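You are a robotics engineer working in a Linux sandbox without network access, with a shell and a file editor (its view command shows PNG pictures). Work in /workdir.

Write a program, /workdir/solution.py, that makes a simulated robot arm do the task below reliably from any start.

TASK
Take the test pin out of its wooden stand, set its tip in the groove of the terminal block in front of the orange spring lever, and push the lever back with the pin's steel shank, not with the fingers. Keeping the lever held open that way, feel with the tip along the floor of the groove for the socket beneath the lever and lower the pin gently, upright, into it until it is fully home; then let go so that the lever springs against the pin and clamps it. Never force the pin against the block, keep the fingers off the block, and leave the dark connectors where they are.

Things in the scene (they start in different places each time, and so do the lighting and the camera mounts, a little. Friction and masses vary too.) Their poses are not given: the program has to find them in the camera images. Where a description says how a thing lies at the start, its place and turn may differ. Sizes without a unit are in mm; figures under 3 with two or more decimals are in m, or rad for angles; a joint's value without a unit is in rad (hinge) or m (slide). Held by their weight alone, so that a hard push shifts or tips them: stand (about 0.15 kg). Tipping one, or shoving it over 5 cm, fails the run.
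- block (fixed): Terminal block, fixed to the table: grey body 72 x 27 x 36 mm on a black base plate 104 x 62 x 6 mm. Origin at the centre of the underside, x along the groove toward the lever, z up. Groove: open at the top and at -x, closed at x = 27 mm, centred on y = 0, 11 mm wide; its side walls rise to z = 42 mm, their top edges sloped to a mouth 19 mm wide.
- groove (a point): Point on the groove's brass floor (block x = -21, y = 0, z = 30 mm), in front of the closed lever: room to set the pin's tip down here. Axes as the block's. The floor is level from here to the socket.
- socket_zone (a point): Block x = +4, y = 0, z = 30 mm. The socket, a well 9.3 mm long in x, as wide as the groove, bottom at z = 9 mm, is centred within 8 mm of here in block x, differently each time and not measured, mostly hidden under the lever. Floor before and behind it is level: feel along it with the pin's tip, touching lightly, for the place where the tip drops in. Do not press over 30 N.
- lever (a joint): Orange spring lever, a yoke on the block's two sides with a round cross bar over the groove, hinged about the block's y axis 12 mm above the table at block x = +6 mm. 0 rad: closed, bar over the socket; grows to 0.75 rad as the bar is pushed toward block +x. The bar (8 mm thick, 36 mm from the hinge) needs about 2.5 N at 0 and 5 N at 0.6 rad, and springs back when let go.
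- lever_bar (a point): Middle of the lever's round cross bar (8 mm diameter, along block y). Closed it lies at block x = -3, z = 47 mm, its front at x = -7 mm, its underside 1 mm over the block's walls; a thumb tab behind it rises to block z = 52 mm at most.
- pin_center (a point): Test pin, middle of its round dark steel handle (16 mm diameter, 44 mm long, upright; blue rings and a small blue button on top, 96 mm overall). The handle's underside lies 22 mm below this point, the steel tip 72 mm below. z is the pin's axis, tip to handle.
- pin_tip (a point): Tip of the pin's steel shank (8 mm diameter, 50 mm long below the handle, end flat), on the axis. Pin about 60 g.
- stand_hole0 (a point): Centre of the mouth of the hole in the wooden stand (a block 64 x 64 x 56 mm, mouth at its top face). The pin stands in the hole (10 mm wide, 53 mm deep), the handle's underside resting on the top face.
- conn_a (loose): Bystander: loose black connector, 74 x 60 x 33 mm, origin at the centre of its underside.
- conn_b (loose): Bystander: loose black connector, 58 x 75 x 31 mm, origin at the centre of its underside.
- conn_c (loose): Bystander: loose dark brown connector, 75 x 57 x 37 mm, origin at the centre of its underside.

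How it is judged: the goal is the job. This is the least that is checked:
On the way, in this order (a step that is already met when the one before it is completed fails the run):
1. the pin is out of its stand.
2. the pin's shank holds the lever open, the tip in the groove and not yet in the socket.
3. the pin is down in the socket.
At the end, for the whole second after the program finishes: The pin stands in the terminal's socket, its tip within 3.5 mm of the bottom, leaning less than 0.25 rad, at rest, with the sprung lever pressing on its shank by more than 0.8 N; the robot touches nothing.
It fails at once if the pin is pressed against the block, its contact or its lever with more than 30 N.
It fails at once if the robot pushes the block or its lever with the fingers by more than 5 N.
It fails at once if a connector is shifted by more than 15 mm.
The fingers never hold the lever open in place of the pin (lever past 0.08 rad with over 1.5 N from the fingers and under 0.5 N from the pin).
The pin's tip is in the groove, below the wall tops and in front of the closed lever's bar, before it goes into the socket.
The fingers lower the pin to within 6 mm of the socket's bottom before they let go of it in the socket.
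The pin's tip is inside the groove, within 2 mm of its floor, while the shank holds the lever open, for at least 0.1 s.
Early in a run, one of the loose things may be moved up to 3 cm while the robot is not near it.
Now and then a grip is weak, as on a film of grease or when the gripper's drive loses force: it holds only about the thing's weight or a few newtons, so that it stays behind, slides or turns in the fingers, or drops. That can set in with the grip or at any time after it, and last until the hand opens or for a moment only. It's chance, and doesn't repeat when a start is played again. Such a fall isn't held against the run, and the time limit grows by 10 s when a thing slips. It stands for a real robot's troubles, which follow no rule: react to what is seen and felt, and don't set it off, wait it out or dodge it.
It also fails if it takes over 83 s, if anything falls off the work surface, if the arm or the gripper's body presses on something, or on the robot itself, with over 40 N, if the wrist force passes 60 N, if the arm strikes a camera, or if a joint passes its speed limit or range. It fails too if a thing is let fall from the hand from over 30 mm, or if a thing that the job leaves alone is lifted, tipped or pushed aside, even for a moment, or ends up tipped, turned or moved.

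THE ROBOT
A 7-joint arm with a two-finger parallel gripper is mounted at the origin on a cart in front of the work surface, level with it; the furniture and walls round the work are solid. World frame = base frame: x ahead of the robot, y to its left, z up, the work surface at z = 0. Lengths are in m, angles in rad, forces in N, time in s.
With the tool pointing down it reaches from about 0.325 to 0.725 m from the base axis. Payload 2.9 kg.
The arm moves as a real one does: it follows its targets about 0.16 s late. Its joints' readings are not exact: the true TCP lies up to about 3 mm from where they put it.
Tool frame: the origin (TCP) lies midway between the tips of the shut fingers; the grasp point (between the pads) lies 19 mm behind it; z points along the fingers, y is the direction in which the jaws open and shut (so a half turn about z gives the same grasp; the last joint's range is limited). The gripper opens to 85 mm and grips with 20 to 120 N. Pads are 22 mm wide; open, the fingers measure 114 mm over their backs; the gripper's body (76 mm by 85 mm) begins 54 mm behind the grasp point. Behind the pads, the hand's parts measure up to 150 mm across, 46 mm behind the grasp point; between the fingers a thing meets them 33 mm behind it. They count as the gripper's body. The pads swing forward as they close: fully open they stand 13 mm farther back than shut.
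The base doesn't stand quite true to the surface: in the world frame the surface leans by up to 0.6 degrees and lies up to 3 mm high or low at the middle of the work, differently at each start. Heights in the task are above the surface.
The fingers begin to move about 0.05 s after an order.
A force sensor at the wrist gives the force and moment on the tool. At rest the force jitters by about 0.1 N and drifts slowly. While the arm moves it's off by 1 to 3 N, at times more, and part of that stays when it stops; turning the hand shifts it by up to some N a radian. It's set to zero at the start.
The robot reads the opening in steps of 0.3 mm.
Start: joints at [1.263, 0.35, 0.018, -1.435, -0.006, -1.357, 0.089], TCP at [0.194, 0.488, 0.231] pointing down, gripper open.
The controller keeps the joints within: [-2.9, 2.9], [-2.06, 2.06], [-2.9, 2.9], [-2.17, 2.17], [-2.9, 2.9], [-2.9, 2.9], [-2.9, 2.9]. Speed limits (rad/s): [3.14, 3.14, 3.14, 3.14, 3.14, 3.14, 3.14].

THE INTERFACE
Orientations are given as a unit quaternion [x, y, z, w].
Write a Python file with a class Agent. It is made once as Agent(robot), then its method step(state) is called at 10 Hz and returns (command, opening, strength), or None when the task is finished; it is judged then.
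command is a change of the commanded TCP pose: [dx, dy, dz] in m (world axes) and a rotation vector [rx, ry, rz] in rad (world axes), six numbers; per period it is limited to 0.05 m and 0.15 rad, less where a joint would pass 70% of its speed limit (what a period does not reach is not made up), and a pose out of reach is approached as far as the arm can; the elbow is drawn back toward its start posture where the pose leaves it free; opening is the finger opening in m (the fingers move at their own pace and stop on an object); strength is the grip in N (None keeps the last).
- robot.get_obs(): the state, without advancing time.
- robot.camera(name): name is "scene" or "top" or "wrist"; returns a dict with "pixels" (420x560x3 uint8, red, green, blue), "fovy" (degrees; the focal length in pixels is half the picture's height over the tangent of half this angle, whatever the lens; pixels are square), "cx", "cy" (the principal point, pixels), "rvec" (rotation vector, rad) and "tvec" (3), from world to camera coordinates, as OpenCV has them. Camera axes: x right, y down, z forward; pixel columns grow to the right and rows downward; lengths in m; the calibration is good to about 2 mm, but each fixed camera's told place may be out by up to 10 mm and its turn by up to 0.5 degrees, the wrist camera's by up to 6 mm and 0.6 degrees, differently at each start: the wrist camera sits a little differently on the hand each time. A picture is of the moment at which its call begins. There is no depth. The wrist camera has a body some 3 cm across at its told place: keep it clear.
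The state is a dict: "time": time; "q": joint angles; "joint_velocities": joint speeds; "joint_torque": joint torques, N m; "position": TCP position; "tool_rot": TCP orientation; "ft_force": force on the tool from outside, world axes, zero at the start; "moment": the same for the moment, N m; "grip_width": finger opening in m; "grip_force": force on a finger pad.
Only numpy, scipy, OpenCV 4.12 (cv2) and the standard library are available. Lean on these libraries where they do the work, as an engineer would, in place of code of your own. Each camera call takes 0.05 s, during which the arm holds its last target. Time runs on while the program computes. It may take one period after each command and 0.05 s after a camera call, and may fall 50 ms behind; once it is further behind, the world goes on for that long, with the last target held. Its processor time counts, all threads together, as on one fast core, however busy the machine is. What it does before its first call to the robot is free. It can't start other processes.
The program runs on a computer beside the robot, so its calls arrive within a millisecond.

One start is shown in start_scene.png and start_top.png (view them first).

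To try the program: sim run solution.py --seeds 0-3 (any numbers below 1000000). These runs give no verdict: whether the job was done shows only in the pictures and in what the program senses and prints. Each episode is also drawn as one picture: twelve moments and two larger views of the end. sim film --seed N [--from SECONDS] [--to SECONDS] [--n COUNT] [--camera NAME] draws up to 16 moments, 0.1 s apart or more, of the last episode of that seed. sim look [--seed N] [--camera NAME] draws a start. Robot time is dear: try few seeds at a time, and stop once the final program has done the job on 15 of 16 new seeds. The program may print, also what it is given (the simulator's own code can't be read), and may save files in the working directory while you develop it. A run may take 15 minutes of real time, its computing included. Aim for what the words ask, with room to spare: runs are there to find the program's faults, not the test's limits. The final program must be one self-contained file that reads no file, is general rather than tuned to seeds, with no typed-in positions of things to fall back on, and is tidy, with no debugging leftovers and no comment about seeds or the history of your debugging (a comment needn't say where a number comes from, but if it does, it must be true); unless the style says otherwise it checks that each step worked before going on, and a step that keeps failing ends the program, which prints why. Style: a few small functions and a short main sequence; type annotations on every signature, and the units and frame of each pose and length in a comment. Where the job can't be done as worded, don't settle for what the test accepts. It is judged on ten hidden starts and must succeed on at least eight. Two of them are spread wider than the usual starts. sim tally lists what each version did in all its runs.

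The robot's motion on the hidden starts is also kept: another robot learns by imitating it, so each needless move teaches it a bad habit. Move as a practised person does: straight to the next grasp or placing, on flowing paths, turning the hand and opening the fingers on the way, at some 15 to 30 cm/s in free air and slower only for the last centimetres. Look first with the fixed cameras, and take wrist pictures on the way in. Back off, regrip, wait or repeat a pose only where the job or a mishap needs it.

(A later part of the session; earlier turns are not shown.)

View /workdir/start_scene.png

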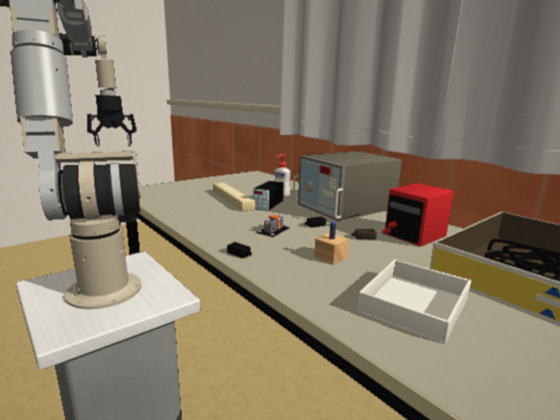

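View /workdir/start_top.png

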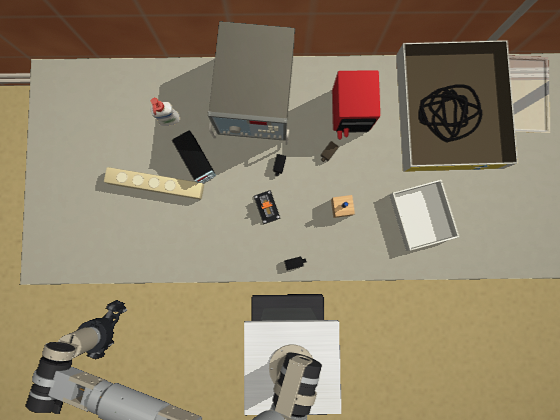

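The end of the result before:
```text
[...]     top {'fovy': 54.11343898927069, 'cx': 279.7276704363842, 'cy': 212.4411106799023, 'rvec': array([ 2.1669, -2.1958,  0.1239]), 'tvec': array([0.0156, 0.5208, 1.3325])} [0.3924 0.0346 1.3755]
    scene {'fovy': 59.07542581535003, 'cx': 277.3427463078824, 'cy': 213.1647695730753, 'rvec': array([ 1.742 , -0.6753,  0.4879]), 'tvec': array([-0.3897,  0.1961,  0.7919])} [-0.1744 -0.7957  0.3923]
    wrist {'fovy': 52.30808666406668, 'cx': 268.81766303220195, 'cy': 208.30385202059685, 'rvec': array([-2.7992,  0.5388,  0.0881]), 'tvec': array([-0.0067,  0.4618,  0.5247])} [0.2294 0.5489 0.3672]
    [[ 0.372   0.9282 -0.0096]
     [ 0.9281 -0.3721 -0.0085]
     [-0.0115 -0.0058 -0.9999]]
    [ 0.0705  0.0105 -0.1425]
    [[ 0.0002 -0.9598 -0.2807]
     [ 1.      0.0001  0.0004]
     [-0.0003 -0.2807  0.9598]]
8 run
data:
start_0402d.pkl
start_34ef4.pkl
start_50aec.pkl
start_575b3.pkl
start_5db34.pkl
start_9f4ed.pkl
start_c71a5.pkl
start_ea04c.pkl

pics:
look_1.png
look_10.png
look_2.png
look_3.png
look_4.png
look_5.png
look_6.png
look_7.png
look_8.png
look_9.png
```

```bash
cd /workdir; cat > v.py <<'E'
import cv2,numpy as np,pickle,glob
hs="34ef4 5db34 50aec ea04c 9f4ed 0402d 575b3 c71a5".split()
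B=[(328,235),(241,178),(312,235),(257,206),(329,222),(327,218),(250,238),(229,212)]
S=[(222,229),(319,169),(211,227),(352,204),(243,234),(228,230),(350,249),(319,200)]
r1=[];r2=[];w=[]
for h,b,s in zip(hs,B,S):
    d=pickle.load(open(f'data/start_{h}.pkl','rb'));im=d['top']['pixels'][...,::-1]
    for r,c in((r1,b),(r2,s)): r.append(cv2.resize(im[c[1]-24:c[1]+24,c[0]-24:c[0]+24],None,fx=8,fy=8,interpolation=cv2.INTER_CUBIC))
    w.append(d['wrist']['pixels'][250:,:,::-1])
cv2.imwrite('m.png',np.vstack([np.hstack(r1[:4]),np.hstack(r1[4:]),np.hstack(r2[:4]),np.hstack(r2[4:])]))
cv2.imwrite('m2.png',np.hstack([np.vstack(w[:4]),np.vstack(w[4:])]))
E
python3 v.py
```

View /workdir/m.png

View /workdir/m2.png

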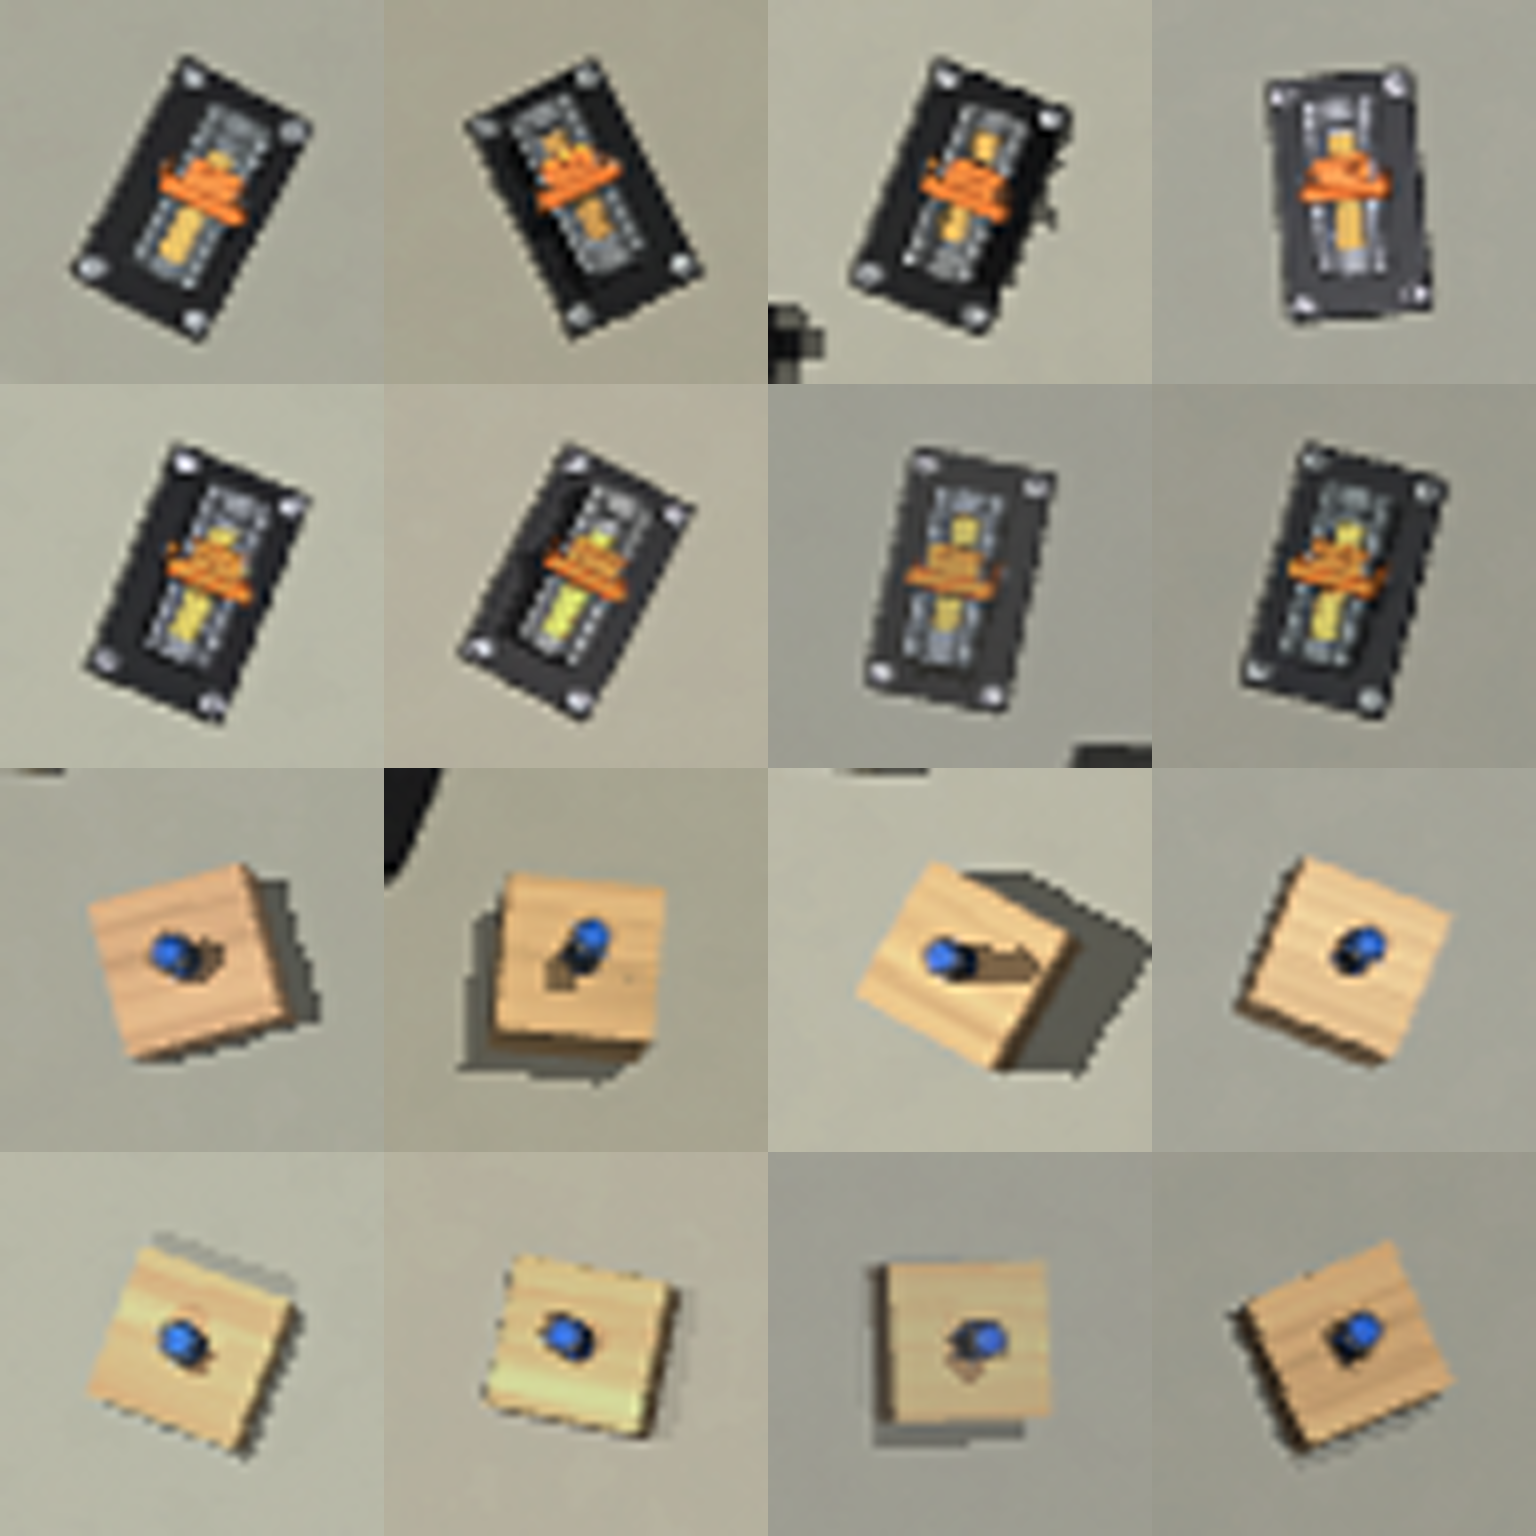

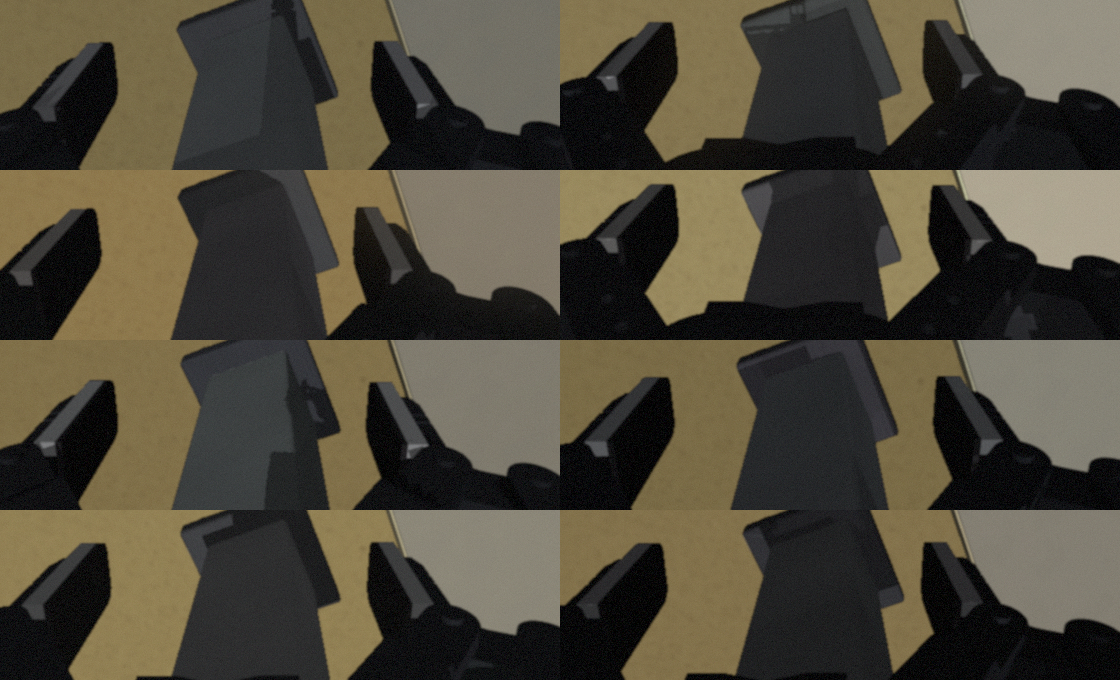

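```bash
cd /workdir; cat > v.py <<'E'
import cv2,numpy as np,pickle,glob
from scipy.spatial.transform import Rotation as R
hs="34ef4 5db34 50aec ea04c 9f4ed 0402d 575b3 c71a5".split()
rows=[]
for h in hs[4:]:
    d=pickle.load(open(f'data/start_{h}.pkl','rb'));c=d['wrist'];st=d['st']
    im=(255*(c['pixels'][...,::-1]/255)**.6).astype(np.uint8)
    k=5;im=cv2.resize(im,None,fx=k,fy=k,interpolation=cv2.INTER_CUBIC)
    f=210/np.tan(np.radians(c['fovy']/2))
    for s in(-1,1):
        P=np.array([[11,50*s,-13],[11,42.75*s,-13],[-11,42.75*s,-13],[-11,42.75*s,-50],[11,42.75*s,-50],[11,42.75*s,-13]])/1e3
        X=R.from_rotvec(c['rvec']).apply(R.from_quat(st['tool_rot']).apply(P)+st['position'])+c['tvec']
        uv=X[:,:2]/X[:,2:]*f+[c['cx'],c['cy']]
        cv2.polylines(im,[((uv+.5)*k).astype(np.int32)],False,(0,255,0))
    rows.append(np.hstack([im[265*k:385*k,0:140*k],im[265*k:385*k,340*k:480*k]]))
cv2.imwrite('m.png',np.vstack(rows[:3]))
E
python3 v.py
```

View /workdir/m.png

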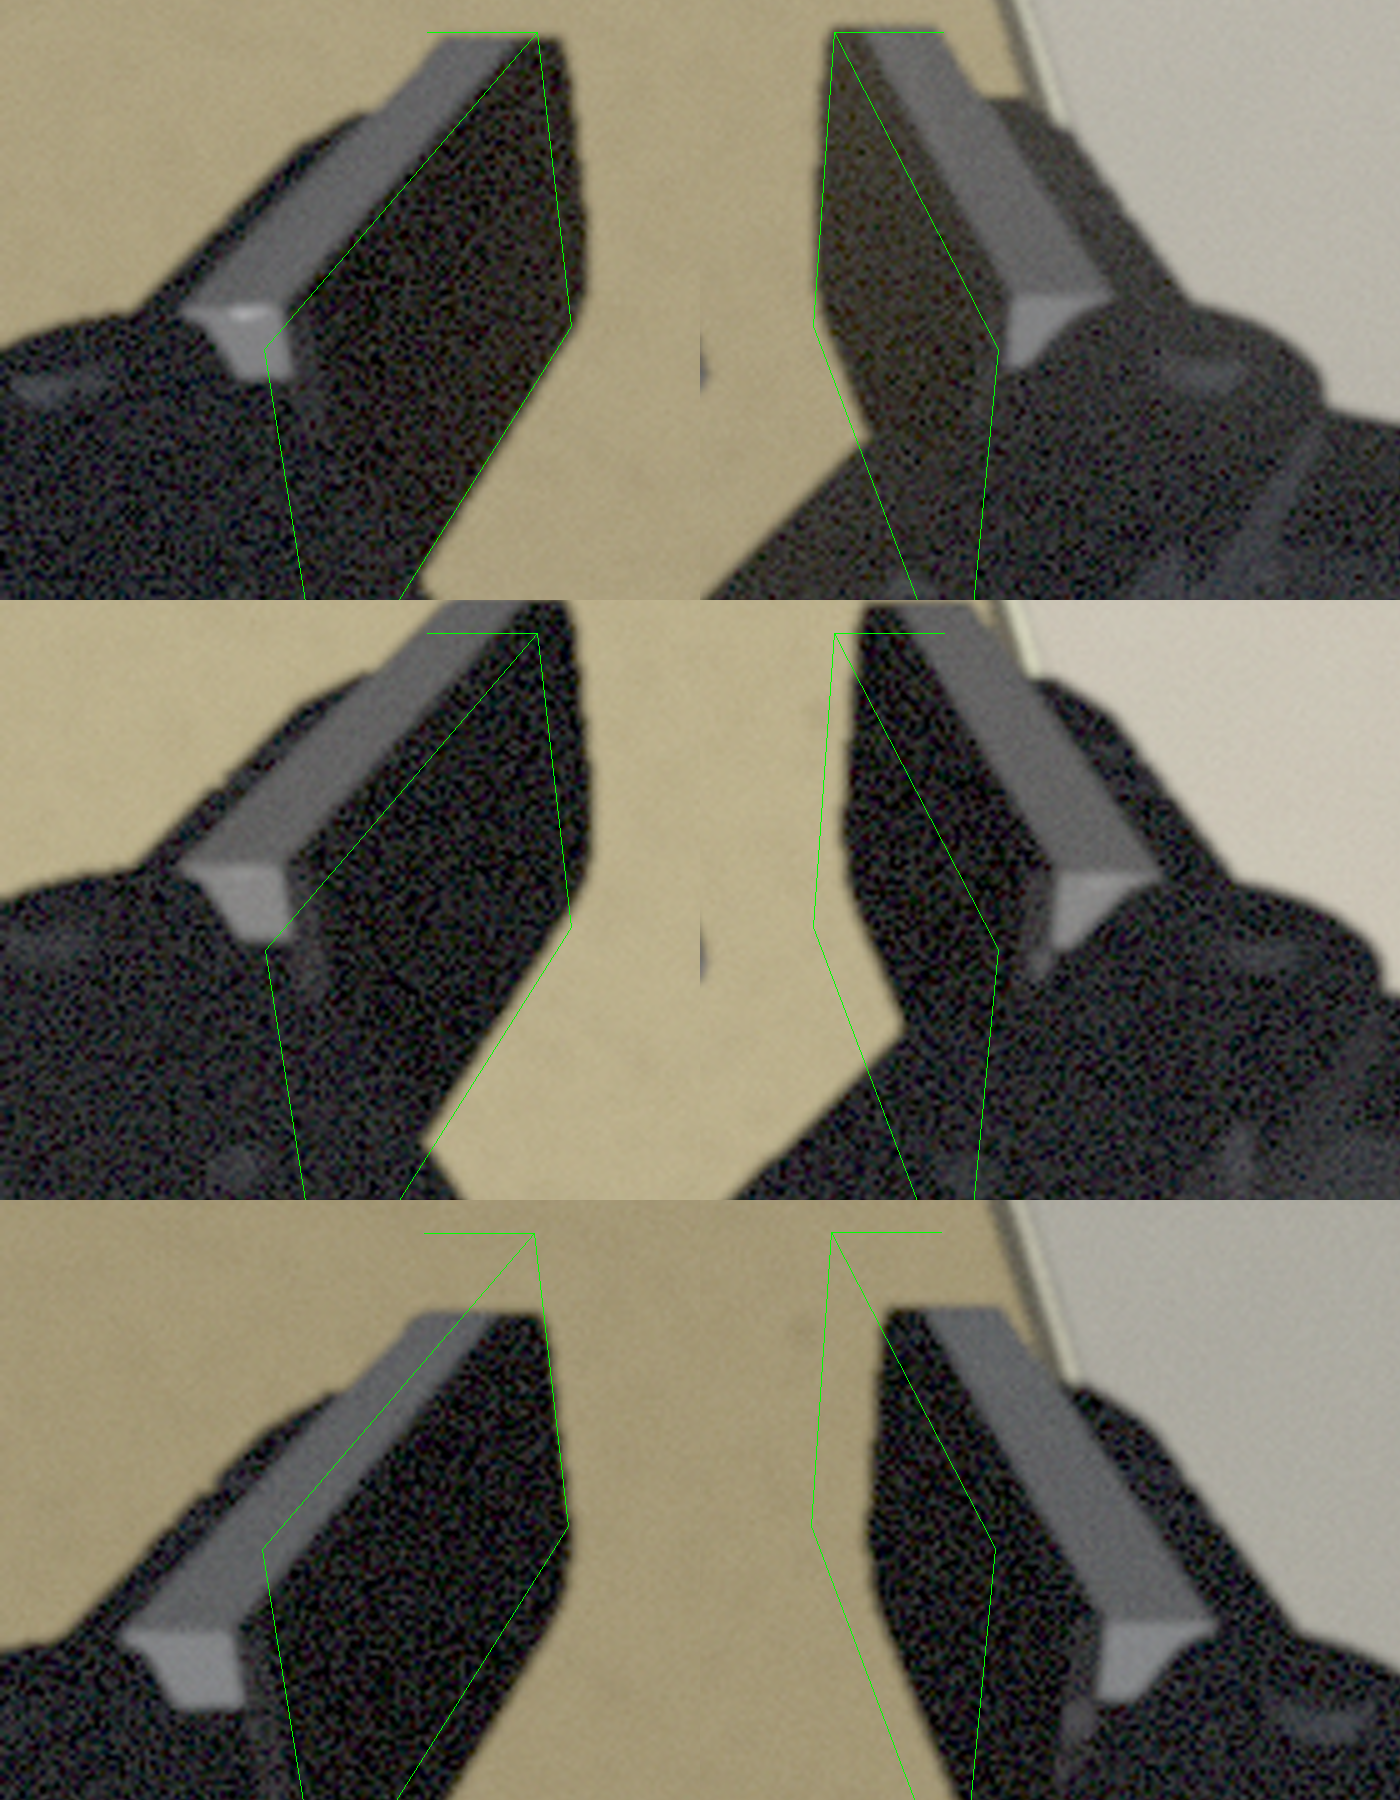

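```bash
cd /workdir; cat > probe1.py <<'E'
import numpy as np, pickle, cv2
from scipy.spatial.transform import Rotation as R
def down(h): return R.from_euler('z',h)*R.from_euler('x',np.pi)
def hit(c,uv,z):
    f=210/np.tan(np.radians(c['fovy']/2));Rm=R.from_rotvec(c['rvec']).as_matrix();p=-Rm.T@c['tvec']
    d=Rm.T@[(uv[0]-c['cx'])/f,(uv[1]-c['cy'])/f,1];return p+d*(z-p[2])/d[2]
class Agent:
    def __init__(s, robot): s.r=robot;s.g=None;s.log=[];s.pics=[];s.open=.085
    def step(s,st):
        s.st=st
        if s.g is None: s.p=st['position'].copy();s.R=R.from_quat(st['tool_rot']);s.g=s.main()
        o=next(s.g,None)
        s.log.append((st,s.p.copy(),s.R.as_quat()))
        if o is None: pickle.dump((s.log,s.pics),open('data/survey.pkl','wb'))
        return o
    def go(s,p,Rr,T,wait=5,lin=False):
        p0=s.p.copy();R0=s.R;rv=(Rr*R0.inv()).as_rotvec();n=int(T*10)
        for i in range(1,n+wait+1):
            u=min(1,i/n);u=u if lin else u*u*(3-2*u)
            q=p0+u*(p-p0);Q=R.from_rotvec(u*rv)*R0
            c=np.r_[q-s.p,(Q*s.R.inv()).as_rotvec()];s.p=q;s.R=Q
            yield c,s.open,60
    def pic(s,tag):
        st=s.r.get_obs();s.pics.append((tag,st,s.r.camera('wrist')))
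    def main(s):
        c=s.r.camera('top');s.pic('start')
        B=hit(c,(328,235),.02);S=hit(c,(219,229),.1);print(B,S)
        B[2]=S[2]=0
        h=np.radians(63)
        yield from s.go(S+[0,0,.2],down(h),2);s.pic('S')
        yield from s.go(S+[0,0,.125],down(h),1);s.pic('S')
        s.open=.04
        yield from s.go(S+[0,0,.125],down(-.5),1.5);s.pic('S')
        s.open=.085
        yield from s.go(B+[0,0,.15],down(-.47),2);s.pic('B')
        yield from s.go(B+[0,0,.11],down(-1.8),1.5);s.pic('B')
        yield from s.go(B+[0,0,.11],down(-.47),1.5);s.pic('B')
        yield from s.go(B+[0,0,.11],down(h),1.5);s.pic('B')
        for d in ([.07,-.06,0],[-.1,-.03,0],[0,-.09,0]):
            yield from s.go(B+[0,0,.12]+d,down(h),1.2);s.pic('B')
        s.open=.016
        yield from s.go(B+[0,0,.11],down(h),1.2);s.pic('B')
        for d in([0,0,-.01],[.01,0,0],[0,0,.005],[-.01,0,0],[0,.005,0],[0,-.005,0]):
            yield from s.go(s.p+d,down(h),np.linalg.norm(d)/.005,lin=True);s.pic('B')
E
sim run probe1.py --seeds 0
cat > v.py <<'E'
import cv2,numpy as np,pickle
from scipy.spatial.transform import Rotation as R
np.set_printoptions(precision=2,suppress=True,linewidth=200)
log,pics=pickle.load(open('data/survey.pkl','rb'))
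for i,(st,p,q) in enumerate(log):
    if i%5==0 or i>215 and i%2==0: print(f"{st['time']:.2f}",p*1e3,(st['position']-p)*1e3,(R.from_quat(st['tool_rot'])*R.from_quat(q).inv()).as_rotvec()*1e3,st['ft_force'],f"{st['q'][6]:.2f} {st['grip_width']:.4f}")
im=[c['pixels'][...,::-1] for _,_,c in pics[1:]]
im=[im[i] for i in (0,1,2,3,5,6,7,8,10)]
cv2.imwrite('m.png',np.vstack([np.hstack(im[0:3]),np.hstack(im[3:6]),np.hstack(im[6:9])]))
E
python3 v.py
```

View /workdir/m.png

```text
seed 0: ran (35.55 s)
  peaks (forces smoothed over 0.04 s; joint_speed as a share of its limit): {'wrist_N': 1.45, 'joint_speed': 0.45}
  printed:
    [ 0.47122976 -0.11446868  0.02      ] [0.48623556 0.23610339 0.1       ]
seed 0 drawn, picture: /workdir/pics/film_9_0.png
1 run
0.00 [195.78 486.91 230.79] [-2.12  1.83  0.22] [0.01 0.01 0.67] [0. 0. 0.] 0.09 0.0855
0.60 [256.85 434.17 224.32] [-37.72  33.37   5.47] [-0.51 -4.48 16.58] [-0.89  0.2  -0.16] 0.03 0.0849
1.10 [361.82 343.54 213.19] [-52.81  47.21   7.26] [-1.19 -4.08 22.21] [-0.08  0.23 -0.63] -0.19 0.0849
1.60 [455.81 262.38 203.23] [-44.41  34.78   6.94] [-2.57 -2.31 21.46] [0.1  0.81 0.04] -0.45 0.0849
2.10 [486.24 236.1  200.  ] [-4.83 -0.67  2.78] [-2.52 -5.18 -3.59] [ 0.06 -0.28 -0.03] -0.60 0.0849
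2.60 [486.24 236.1  197.9 ] [0.06 0.41 2.16] [-0.35 -0.18  2.2 ] [-0.11  0.03 -0.21] -0.60 0.0849
3.15 [486.24 236.1  151.4 ] [-0.07  1.4  28.11] [-0.45 -2.28  4.15] [ 0.07  0.13 -0.27] -0.59 0.0849
3.65 [486.24 236.1  125.  ] [ 0.47 -1.1   6.43] [-2.28 -0.41 -0.05] [-0.28  0.03 -0.74] -0.59 0.0849
4.15 [486.24 236.1  125.  ] [ 0.48 -1.01 -0.1 ] [-2.38 -0.39 20.56] [-0.17  0.25 -0.03] -0.59 0.0849
4.70 [486.24 236.1  125.  ] [-1.1  -3.51 -1.68] [ -6.97   3.09 332.95] [-0.35 -0.48  0.01] -0.37 0.0401
5.20 [486.24 236.1  125.  ] [-0.64 -3.26 -1.89] [ -5.64   3.22 379.59] [ 0.33 -0.9  -0.55] 0.29 0.0401
5.70 [486.24 236.1  125.  ] [-0.66 -3.24 -1.95] [-5.16  3.37 81.33] [ 0.32 -0.66  0.05] 0.84 0.0401
6.20 [486.13 233.56 125.18] [ 0.18  1.59 -2.13] [-3.    5.06 21.31] [ 0.37 -0.48 -0.03] 0.91 0.0401
6.75 [482.99 160.38 130.4 ] [ 2.9  44.7  -2.52] [-0.54  1.59 19.54] [ 0.24 -0.25  0.06] 0.87 0.0849
7.25 [477.61  34.61 139.37] [ 4.02 66.34 -4.11] [ 0.9   1.95 24.23] [ 0.03 -0.04 -0.83] 0.67 0.0849
7.75 [472.79 -78.01 147.4 ] [ 4.54 52.65 -3.52] [ 0.3  -1.97 29.3 ] [-0.19 -0.41  0.42] 0.40 0.0849
8.25 [ 471.23 -114.47  150.  ] [-1.2   3.79  1.18] [-0.68 -1.99 19.79] [ 0.26 -1.33  0.2 ] 0.23 0.0849
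8.75 [ 471.23 -114.47  149.49] [ 1.14 -0.53  0.38] [-1.12  2.37 42.93] [ 0.36 -0.39 -0.05] 0.23 0.0849
9.30 [ 471.23 -114.47  135.92] [ 2.27 -0.72 11.74] [ -4.64  -0.52 306.99] [ 0.25 -0.81 -0.13] 0.42 0.0849
9.80 [ 471.23 -114.47  117.02] [ 2.48  0.09 12.69] [ -2.35  -0.99 332.93] [ 0.13 -0.62  0.29] 0.99 0.0849
10.30 [ 471.23 -114.47  110.  ] [2.8  1.43 5.01] [-1.02 -1.5  81.93] [ 0.06 -1.02  0.16] 1.45 0.0849
10.80 [ 471.23 -114.47  110.  ] [ 0.16 -0.26 -1.78] [2.04 6.01 5.99] [-0.42 -0.9  -0.11] 1.51 0.0849
11.35 [ 471.23 -114.47  110.  ] [ 0.38 -0.99 -0.1 ] [   1.3     2.72 -252.28] [-0.5  -0.79  0.04] 1.35 0.0849
11.85 [ 471.23 -114.47  110.  ] [ 0.35 -1.08 -0.06] [   0.06    2.96 -277.13] [-0.09 -1.16  0.28] 0.80 0.0849
12.35 [ 471.23 -114.47  110.  ] [ 0.37 -1.13  0.05] [ -0.66   2.5  -22.04] [ 0.43 -0.06 -0.03] 0.35 0.0849
12.85 [ 471.23 -114.47  110.  ] [ 0.3  -1.18  0.2 ] [-1.53  2.39  6.53] [ 0.41 -0.3   0.03] 0.30 0.0849
13.40 [ 471.23 -114.47  110.  ] [ 1.06 -0.37  0.25] [   0.08    0.73 -304.17] [ 0.31 -0.25 -0.12] 0.09 0.0849
13.90 [ 471.23 -114.47  110.  ] [ 1.03 -0.29  0.21] [  -0.21   -0.47 -350.83] [-0.43 -0.38  0.14] -0.57 0.0849
14.40 [ 471.23 -114.47  110.  ] [ 1.   -0.35  0.24] [ -0.14  -1.67 -59.23] [ 0.28 -0.5  -0.08] -1.12 0.0849
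14.90 [ 472.61 -115.65  110.2 ] [-2.81 -0.05  0.17] [-3.55  0.6   9.69] [-0.31  0.03 -0.43] -1.20 0.0849
15.45 [ 506.23 -144.47  115.  ] [-18.88  17.57  -2.43] [-1.96 -1.62 12.  ] [0.13 0.77 0.27] -1.22 0.0849
15.95 [ 539.85 -173.29  119.8 ] [-12.7   13.32  -2.11] [ 2.86 -1.94  8.24] [ 0.15  0.39 -0.11] -1.27 0.0849
16.45 [ 541.23 -174.47  120.  ] [-0.26 -2.53  0.3 ] [-3.06 -0.66  6.94] [-0.27 -0.06 -0.05] -1.29 0.0849
17.00 [ 497.16 -166.69  120.  ] [35.79 -7.29 -1.94] [-1.24  2.16  9.47] [ 0.46 -0.22 -0.18] -1.30 0.0849
17.50 [ 397.79 -149.16  120.  ] [ 50.4  -10.06   0.11] [-2.59  0.74  9.81] [ 0.02  0.44 -0.22] -1.34 0.0849
18.00 [ 371.23 -144.47  120.  ] [ 4.81 -1.88  0.5 ] [-1.89  1.15  9.22] [-0.57  0.5   0.08] -1.37 0.0849
18.55 [ 378.64 -148.91  120.  ] [-7.04  3.45  0.29] [-1.88 -0.8   9.1 ] [0.13 0.07 0.12] -1.38 0.0849
19.05 [ 433.61 -181.9   120.  ] [-30.06  16.98   0.55] [-3.04 -2.02  8.39] [-0.13 -0.06 -0.01] -1.40 0.0849
19.55 [ 471.23 -204.47  120.  ] [-12.84   6.4    0.19] [-0.85 -2.37  4.54] [ 0.19 -0.01 -0.29] -1.43 0.0849
20.05 [ 471.23 -204.47  120.  ] [ 0.58 -0.85  0.28] [-1.79 -2.01  8.56] [-0.16  0.16 -0.03] -1.44 0.0849
20.60 [ 471.23 -170.61  116.24] [ -1.19 -29.27   1.18] [-1.76  3.55 -1.88] [-0.15 -1.17 -0.31] -1.41 0.0356
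21.10 [ 471.23 -121.14  110.74] [  1.6  -20.51   2.76] [-1.46 -1.01 14.68] [0.46 0.26 0.16] -1.32 0.0160
21.60 [ 471.23 -114.47  110.  ] [ 0.73 -1.21  0.32] [-1.89 -0.93 10.63] [ 0.22  0.29 -0.17] -1.26 0.0160
22.15 [ 471.23 -114.47  108.5 ] [ 0.49 -1.59  2.05] [-4.23 -1.64  9.99] [ 0.15  0.38 -0.11] -1.26 0.0160
22.25 [ 471.23 -114.47  108.  ] [ 0.73 -1.33  2.54] [-3.43 -2.82  9.54] [-0.15  0.22 -0.04] -1.26 0.0160
22.45 [ 471.23 -114.47  107.  ] [ 1.23 -1.19  3.53] [-3.05 -5.11  9.25] [0.05 0.4  0.04] -1.26 0.0160
22.65 [ 471.23 -114.47  106.  ] [ 0.82 -1.04  2.69] [-2.48 -3.34  9.14] [-0.2   0.09  0.01] -1.26 0.0160
22.85 [ 471.23 -114.47  105.  ] [ 0.58 -1.    1.89] [-2.15 -1.7   9.05] [ 0.22  0.44 -0.07] -1.26 0.0160
23.05 [ 471.23 -114.47  104.  ] [ 0.52 -0.97  1.6 ] [-2.   -1.14  9.08] [-0.16  0.03  0.35] -1.26 0.0160
23.15 [ 471.23 -114.47  103.5 ] [ 0.5  -0.99  1.54] [-2. -1.  9.] [0.06 0.17 0.06] -1.26 0.0160
23.25 [ 471.23 -114.47  103.  ] [ 0.48 -0.98  1.52] [-2.   -0.94  9.05] [-0.06  0.19  0.16] -1.26 0.0160
23.45 [ 471.23 -114.47  102.  ] [ 0.51 -0.96  1.53] [-1.97 -0.98  9.01] [-0.16  0.24  0.12] -1.26 0.0160
23.65 [ 471.23 -114.47  101.  ] [ 0.48 -0.98  1.5 ] [-1.98 -0.89  9.03] [-0.15 -0.07  0.03] -1.26 0.0160
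23.85 [ 471.23 -114.47  100.  ] [ 0.5  -0.98  1.53] [-1.99 -0.96  9.01] [0.05 0.17 0.05] -1.26 0.0160
24.05 [ 471.23 -114.47  100.  ] [ 0.47 -0.98  0.56] [-1.98 -0.87  9.  ] [-0.    0.23 -0.27] -1.27 0.0160
24.15 [ 471.23 -114.47  100.  ] [ 0.49 -0.99  0.37] [-1.95 -0.93  8.96] [ 0.08  0.11 -0.03] -1.27 0.0160
24.25 [ 471.23 -114.47  100.  ] [ 0.46 -0.98  0.3 ] [-1.99 -0.9   9.03] [ 0.18  0.14 -0.04] -1.27 0.0160
24.45 [ 471.73 -114.47  100.  ] [-0.14 -0.96  0.18] [-1.93 -0.69  8.98] [ 0.11 -0.03 -0.11] -1.27 0.0160
24.70 [ 472.73 -114.47  100.  ] [-1.25 -0.88 -0.19] [-1.82  0.02  9.  ] [-0.17  0.16 -0.1 ] -1.27 0.0160
24.90 [ 473.73 -114.47  100.  ] [-2.52 -0.75 -1.1 ] [-1.52  1.97  9.03] [-0.17  0.2  -0.  ] -1.27 0.0160
25.10 [ 474.73 -114.47  100.  ] [-1.52 -0.87 -0.55] [-1.89 -0.19  9.34] [-0.18  0.18 -0.13] -1.27 0.0160
25.20 [ 475.23 -114.47  100.  ] [-0.99 -0.99 -0.22] [-2.16 -1.24  9.47] [-0.01  0.19 -0.01] -1.27 0.0160
25.30 [ 475.73 -114.47  100.  ] [-0.93 -1.02 -0.03] [-2.18 -1.02  9.64] [-0.13  0.11 -0.05] -1.27 0.0160
25.50 [ 476.73 -114.47  100.  ] [-0.8  -1.07  0.16] [-2.28 -1.01  9.62] [-0.    0.27 -0.01] -1.27 0.0160
25.70 [ 477.73 -114.47  100.  ] [-0.78 -0.89  0.21] [-1.63 -1.09  8.94] [-0.18  0.11  0.24] -1.27 0.0160
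25.90 [ 478.73 -114.47  100.  ] [-0.75 -0.88  0.24] [-1.66 -1.1   8.93] [-0.14  0.25  0.16] -1.27 0.0160
26.10 [ 479.73 -114.47  100.  ] [-0.76 -0.93  0.25] [-1.72 -1.05  8.75] [-0.04  0.09  0.53] -1.26 0.0160
26.20 [ 480.23 -114.47  100.  ] [-0.78 -0.94  0.23] [-1.72 -1.    8.7 ] [-0.23 -0.04  0.08] -1.26 0.0160
26.30 [ 480.73 -114.47  100.  ] [-0.79 -0.98  0.26] [-1.78 -1.02  8.67] [-0.05  0.15 -0.11] -1.26 0.0160
26.50 [ 481.23 -114.47  100.  ] [-0.32 -1.08  0.27] [-1.83 -1.01  8.47] [-0.26  0.04  0.2 ] -1.26 0.0160
26.70 [ 481.23 -114.47  100.  ] [ 0.31 -1.08  0.26] [-1.82 -1.01  8.38] [-0.24  0.07 -0.06] -1.26 0.0160
26.90 [ 481.23 -114.47  100.  ] [ 0.47 -0.97  0.27] [-1.83 -1.01  8.69] [-0.32 -0.19 -0.01] -1.26 0.0160
27.15 [ 481.23 -114.47  101.  ] [ 0.52 -0.84 -0.71] [-1.81 -0.91  8.95] [-0.16 -0.11 -0.04] -1.26 0.0160
27.25 [ 481.23 -114.47  101.5 ] [ 0.49 -0.79 -1.11] [-1.73 -0.55  9.02] [-0.08 -0.11 -0.18] -1.26 0.0160
27.35 [ 481.23 -114.47  102.  ] [ 0.46 -0.74 -1.42] [-1.7  -0.09  9.21] [-0.06 -0.04 -0.22] -1.26 0.0160
27.55 [ 481.23 -114.47  103.  ] [ 0.35 -0.62 -2.06] [-1.49  1.07  9.35] [-0.11  0.12 -0.07] -1.26 0.0160
27.75 [ 481.23 -114.47  104.  ] [ 0.09 -0.94 -2.63] [-1.62  2.35  8.74] [-0.17  0.06 -0.06] -1.26 0.0160
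27.95 [ 481.23 -114.47  105.  ] [ 0.1  -1.06 -2.43] [-1.73  1.98  8.68] [-0.21 -0.09  0.08] -1.26 0.0160
28.15 [ 481.23 -114.47  105.  ] [ 0.42 -0.97 -0.5 ] [-1.98 -0.08  9.04] [ 0.06  0.21 -0.26] -1.26 0.0160
28.25 [ 481.23 -114.47  105.  ] [ 0.5  -0.91 -0.05] [-2.06 -0.6   9.26] [-0.17  0.13 -0.2 ] -1.26 0.0160
28.35 [ 481.23 -114.47  105.  ] [ 0.54 -0.87  0.13] [-2.07 -0.8   9.41] [-0.15  0.14 -0.09] -1.26 0.0160
28.55 [ 480.73 -114.47  105.  ] [ 1.02 -0.91  0.22] [-2.12 -0.86  9.37] [-0.01  0.2  -0.18] -1.26 0.0160
28.80 [ 479.73 -114.47  105.  ] [ 1.98 -1.26  0.55] [-2.49 -1.41  9.06] [0.2  0.21 0.07] -1.26 0.0160
29.00 [ 478.73 -114.47  105.  ] [ 3.12 -1.46  1.51] [-2.94 -3.24  9.19] [0.18 0.18 0.12] -1.27 0.0160
29.20 [ 477.73 -114.47  105.  ] [ 2.98 -1.02  1.41] [-2.14 -2.67  9.21] [-0.02 -0.18 -0.02] -1.27 0.0160
29.30 [ 477.23 -114.47  105.  ] [ 2.18 -0.96  0.92] [-1.89 -1.02  9.09] [-0.19  0.12 -0.12] -1.27 0.0160
29.40 [ 476.73 -114.47  105.  ] [ 2.03 -0.99  0.64] [-1.98 -1.04  9.08] [-0.08  0.07 -0.03] -1.27 0.0160
29.60 [ 475.73 -114.47  105.  ] [ 1.84 -0.96  0.39] [-1.95 -0.95  9.08] [-0.15  0.24 -0.26] -1.27 0.0160
29.80 [ 474.73 -114.47  105.  ] [ 1.78 -1.    0.31] [-1.97 -0.95  9.  ] [-0.03  0.37 -0.06] -1.27 0.0160
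30.00 [ 473.73 -114.47  105.  ] [ 1.77 -0.98  0.29] [-1.98 -0.99  9.01] [ 0.01  0.33 -0.2 ] -1.27 0.0160
30.20 [ 472.73 -114.47  105.  ] [ 1.75 -0.99  0.27] [-1.96 -0.96  8.96] [ 0.09  0.21 -0.  ] -1.27 0.0160
30.30 [ 472.23 -114.47  105.  ] [ 1.76 -0.99  0.28] [-2.   -0.97  9.06] [ 0.23  0.23 -0.01] -1.27 0.0160
30.40 [ 471.73 -114.47  105.  ] [ 1.76 -0.97  0.26] [-1.98 -0.97  9.02] [ 0.28  0.25 -0.01] -1.27 0.0160
30.60 [ 471.23 -114.47  105.  ] [ 1.25 -0.99  0.26] [-1.99 -0.92  9.  ] [0.3  0.06 0.14] -1.27 0.0160
30.80 [ 471.23 -114.47  105.  ] [ 0.63 -1.    0.3 ] [-2.   -1.06  8.98] [0.12 0.23 0.05] -1.27 0.0160
31.00 [ 471.23 -114.47  105.  ] [ 0.53 -0.97  0.26] [-1.99 -0.98  9.05] [0.12 0.15 0.29] -1.27 0.0160
31.25 [ 471.23 -113.47  105.  ] [ 0.49 -1.95  0.26] [-2.   -0.94  9.1 ] [0.31 0.21 0.05] -1.27 0.0160
31.35 [ 471.23 -112.97  105.  ] [ 0.56 -2.19  0.26] [-2.02 -0.95  9.64] [0.21 0.18 0.2 ] -1.27 0.0160
31.45 [ 471.23 -112.47  105.  ] [ 0.61 -2.27  0.22] [-1.99 -1.    9.68] [0.39 0.09 0.31] -1.27 0.0160
31.65 [ 471.23 -111.47  105.  ] [ 0.33 -2.27  0.27] [-1.91 -0.7   9.14] [0.06 0.13 0.23] -1.27 0.0160
31.85 [ 471.23 -110.47  105.  ] [ 0.48 -2.32  0.28] [-1.97 -1.15  8.87] [0.07 0.41 0.27] -1.26 0.0160
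32.05 [ 471.23 -109.47  105.  ] [ 0.41 -2.31  0.27] [-1.91 -0.89  8.74] [0.13 0.23 0.25] -1.26 0.0160
32.25 [ 471.23 -109.47  105.  ] [ 0.38 -1.37  0.28] [-1.87 -0.78  8.66] [0.17 0.19 0.04] -1.26 0.0160
32.35 [ 471.23 -109.47  105.  ] [ 0.37 -1.17  0.27] [-1.86 -0.73  8.62] [-0.25  0.25  0.14] -1.26 0.0160
32.45 [ 471.23 -109.47  105.  ] [ 0.52 -1.07  0.25] [-1.91 -1.16  8.7 ] [0.13 0.2  0.06] -1.26 0.0160
32.65 [ 471.23 -109.97  105.  ] [ 0.58 -0.49  0.27] [-1.93 -1.29  8.9 ] [0.13 0.05 0.19] -1.26 0.0160
32.90 [ 471.23 -110.97  105.  ] [0.59 0.55 0.27] [-1.95 -1.28  9.06] [-0.01  0.2   0.25] -1.26 0.0160
33.10 [ 471.23 -111.97  105.  ] [0.59 1.58 0.26] [-1.93 -1.24 11.43] [0.   0.27 0.42] -1.26 0.0160
33.30 [ 471.23 -112.97  105.  ] [0.18 1.12 0.3 ] [-2.27 -1.18 10.86] [0.21 0.31 0.14] -1.26 0.0160
33.40 [ 471.23 -113.47  105.  ] [-0.06  0.73  0.31] [-2.44 -1.14 10.25] [0.14 0.39 0.21] -1.27 0.0160
33.50 [ 471.23 -113.97  105.  ] [-0.24  0.49  0.32] [-2.52 -1.13  9.8 ] [0.14 0.46 0.21] -1.27 0.0160
33.70 [ 471.23 -114.47  105.  ] [-0.37 -0.04  0.48] [-1.85 -1.51  8.86] [0.17 0.42 0.02] -1.27 0.0160
33.90 [ 471.23 -114.47  105.  ] [ 0.68 -0.92  1.26] [-2.32 -3.81  8.89] [0.02 0.13 0.4 ] -1.27 0.0160
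34.10 [ 471.23 -114.47  105.  ] [ 0.5  -0.94  0.6 ] [-2.05 -1.8   9.01] [0.02 0.15 0.07] -1.27 0.0160
```

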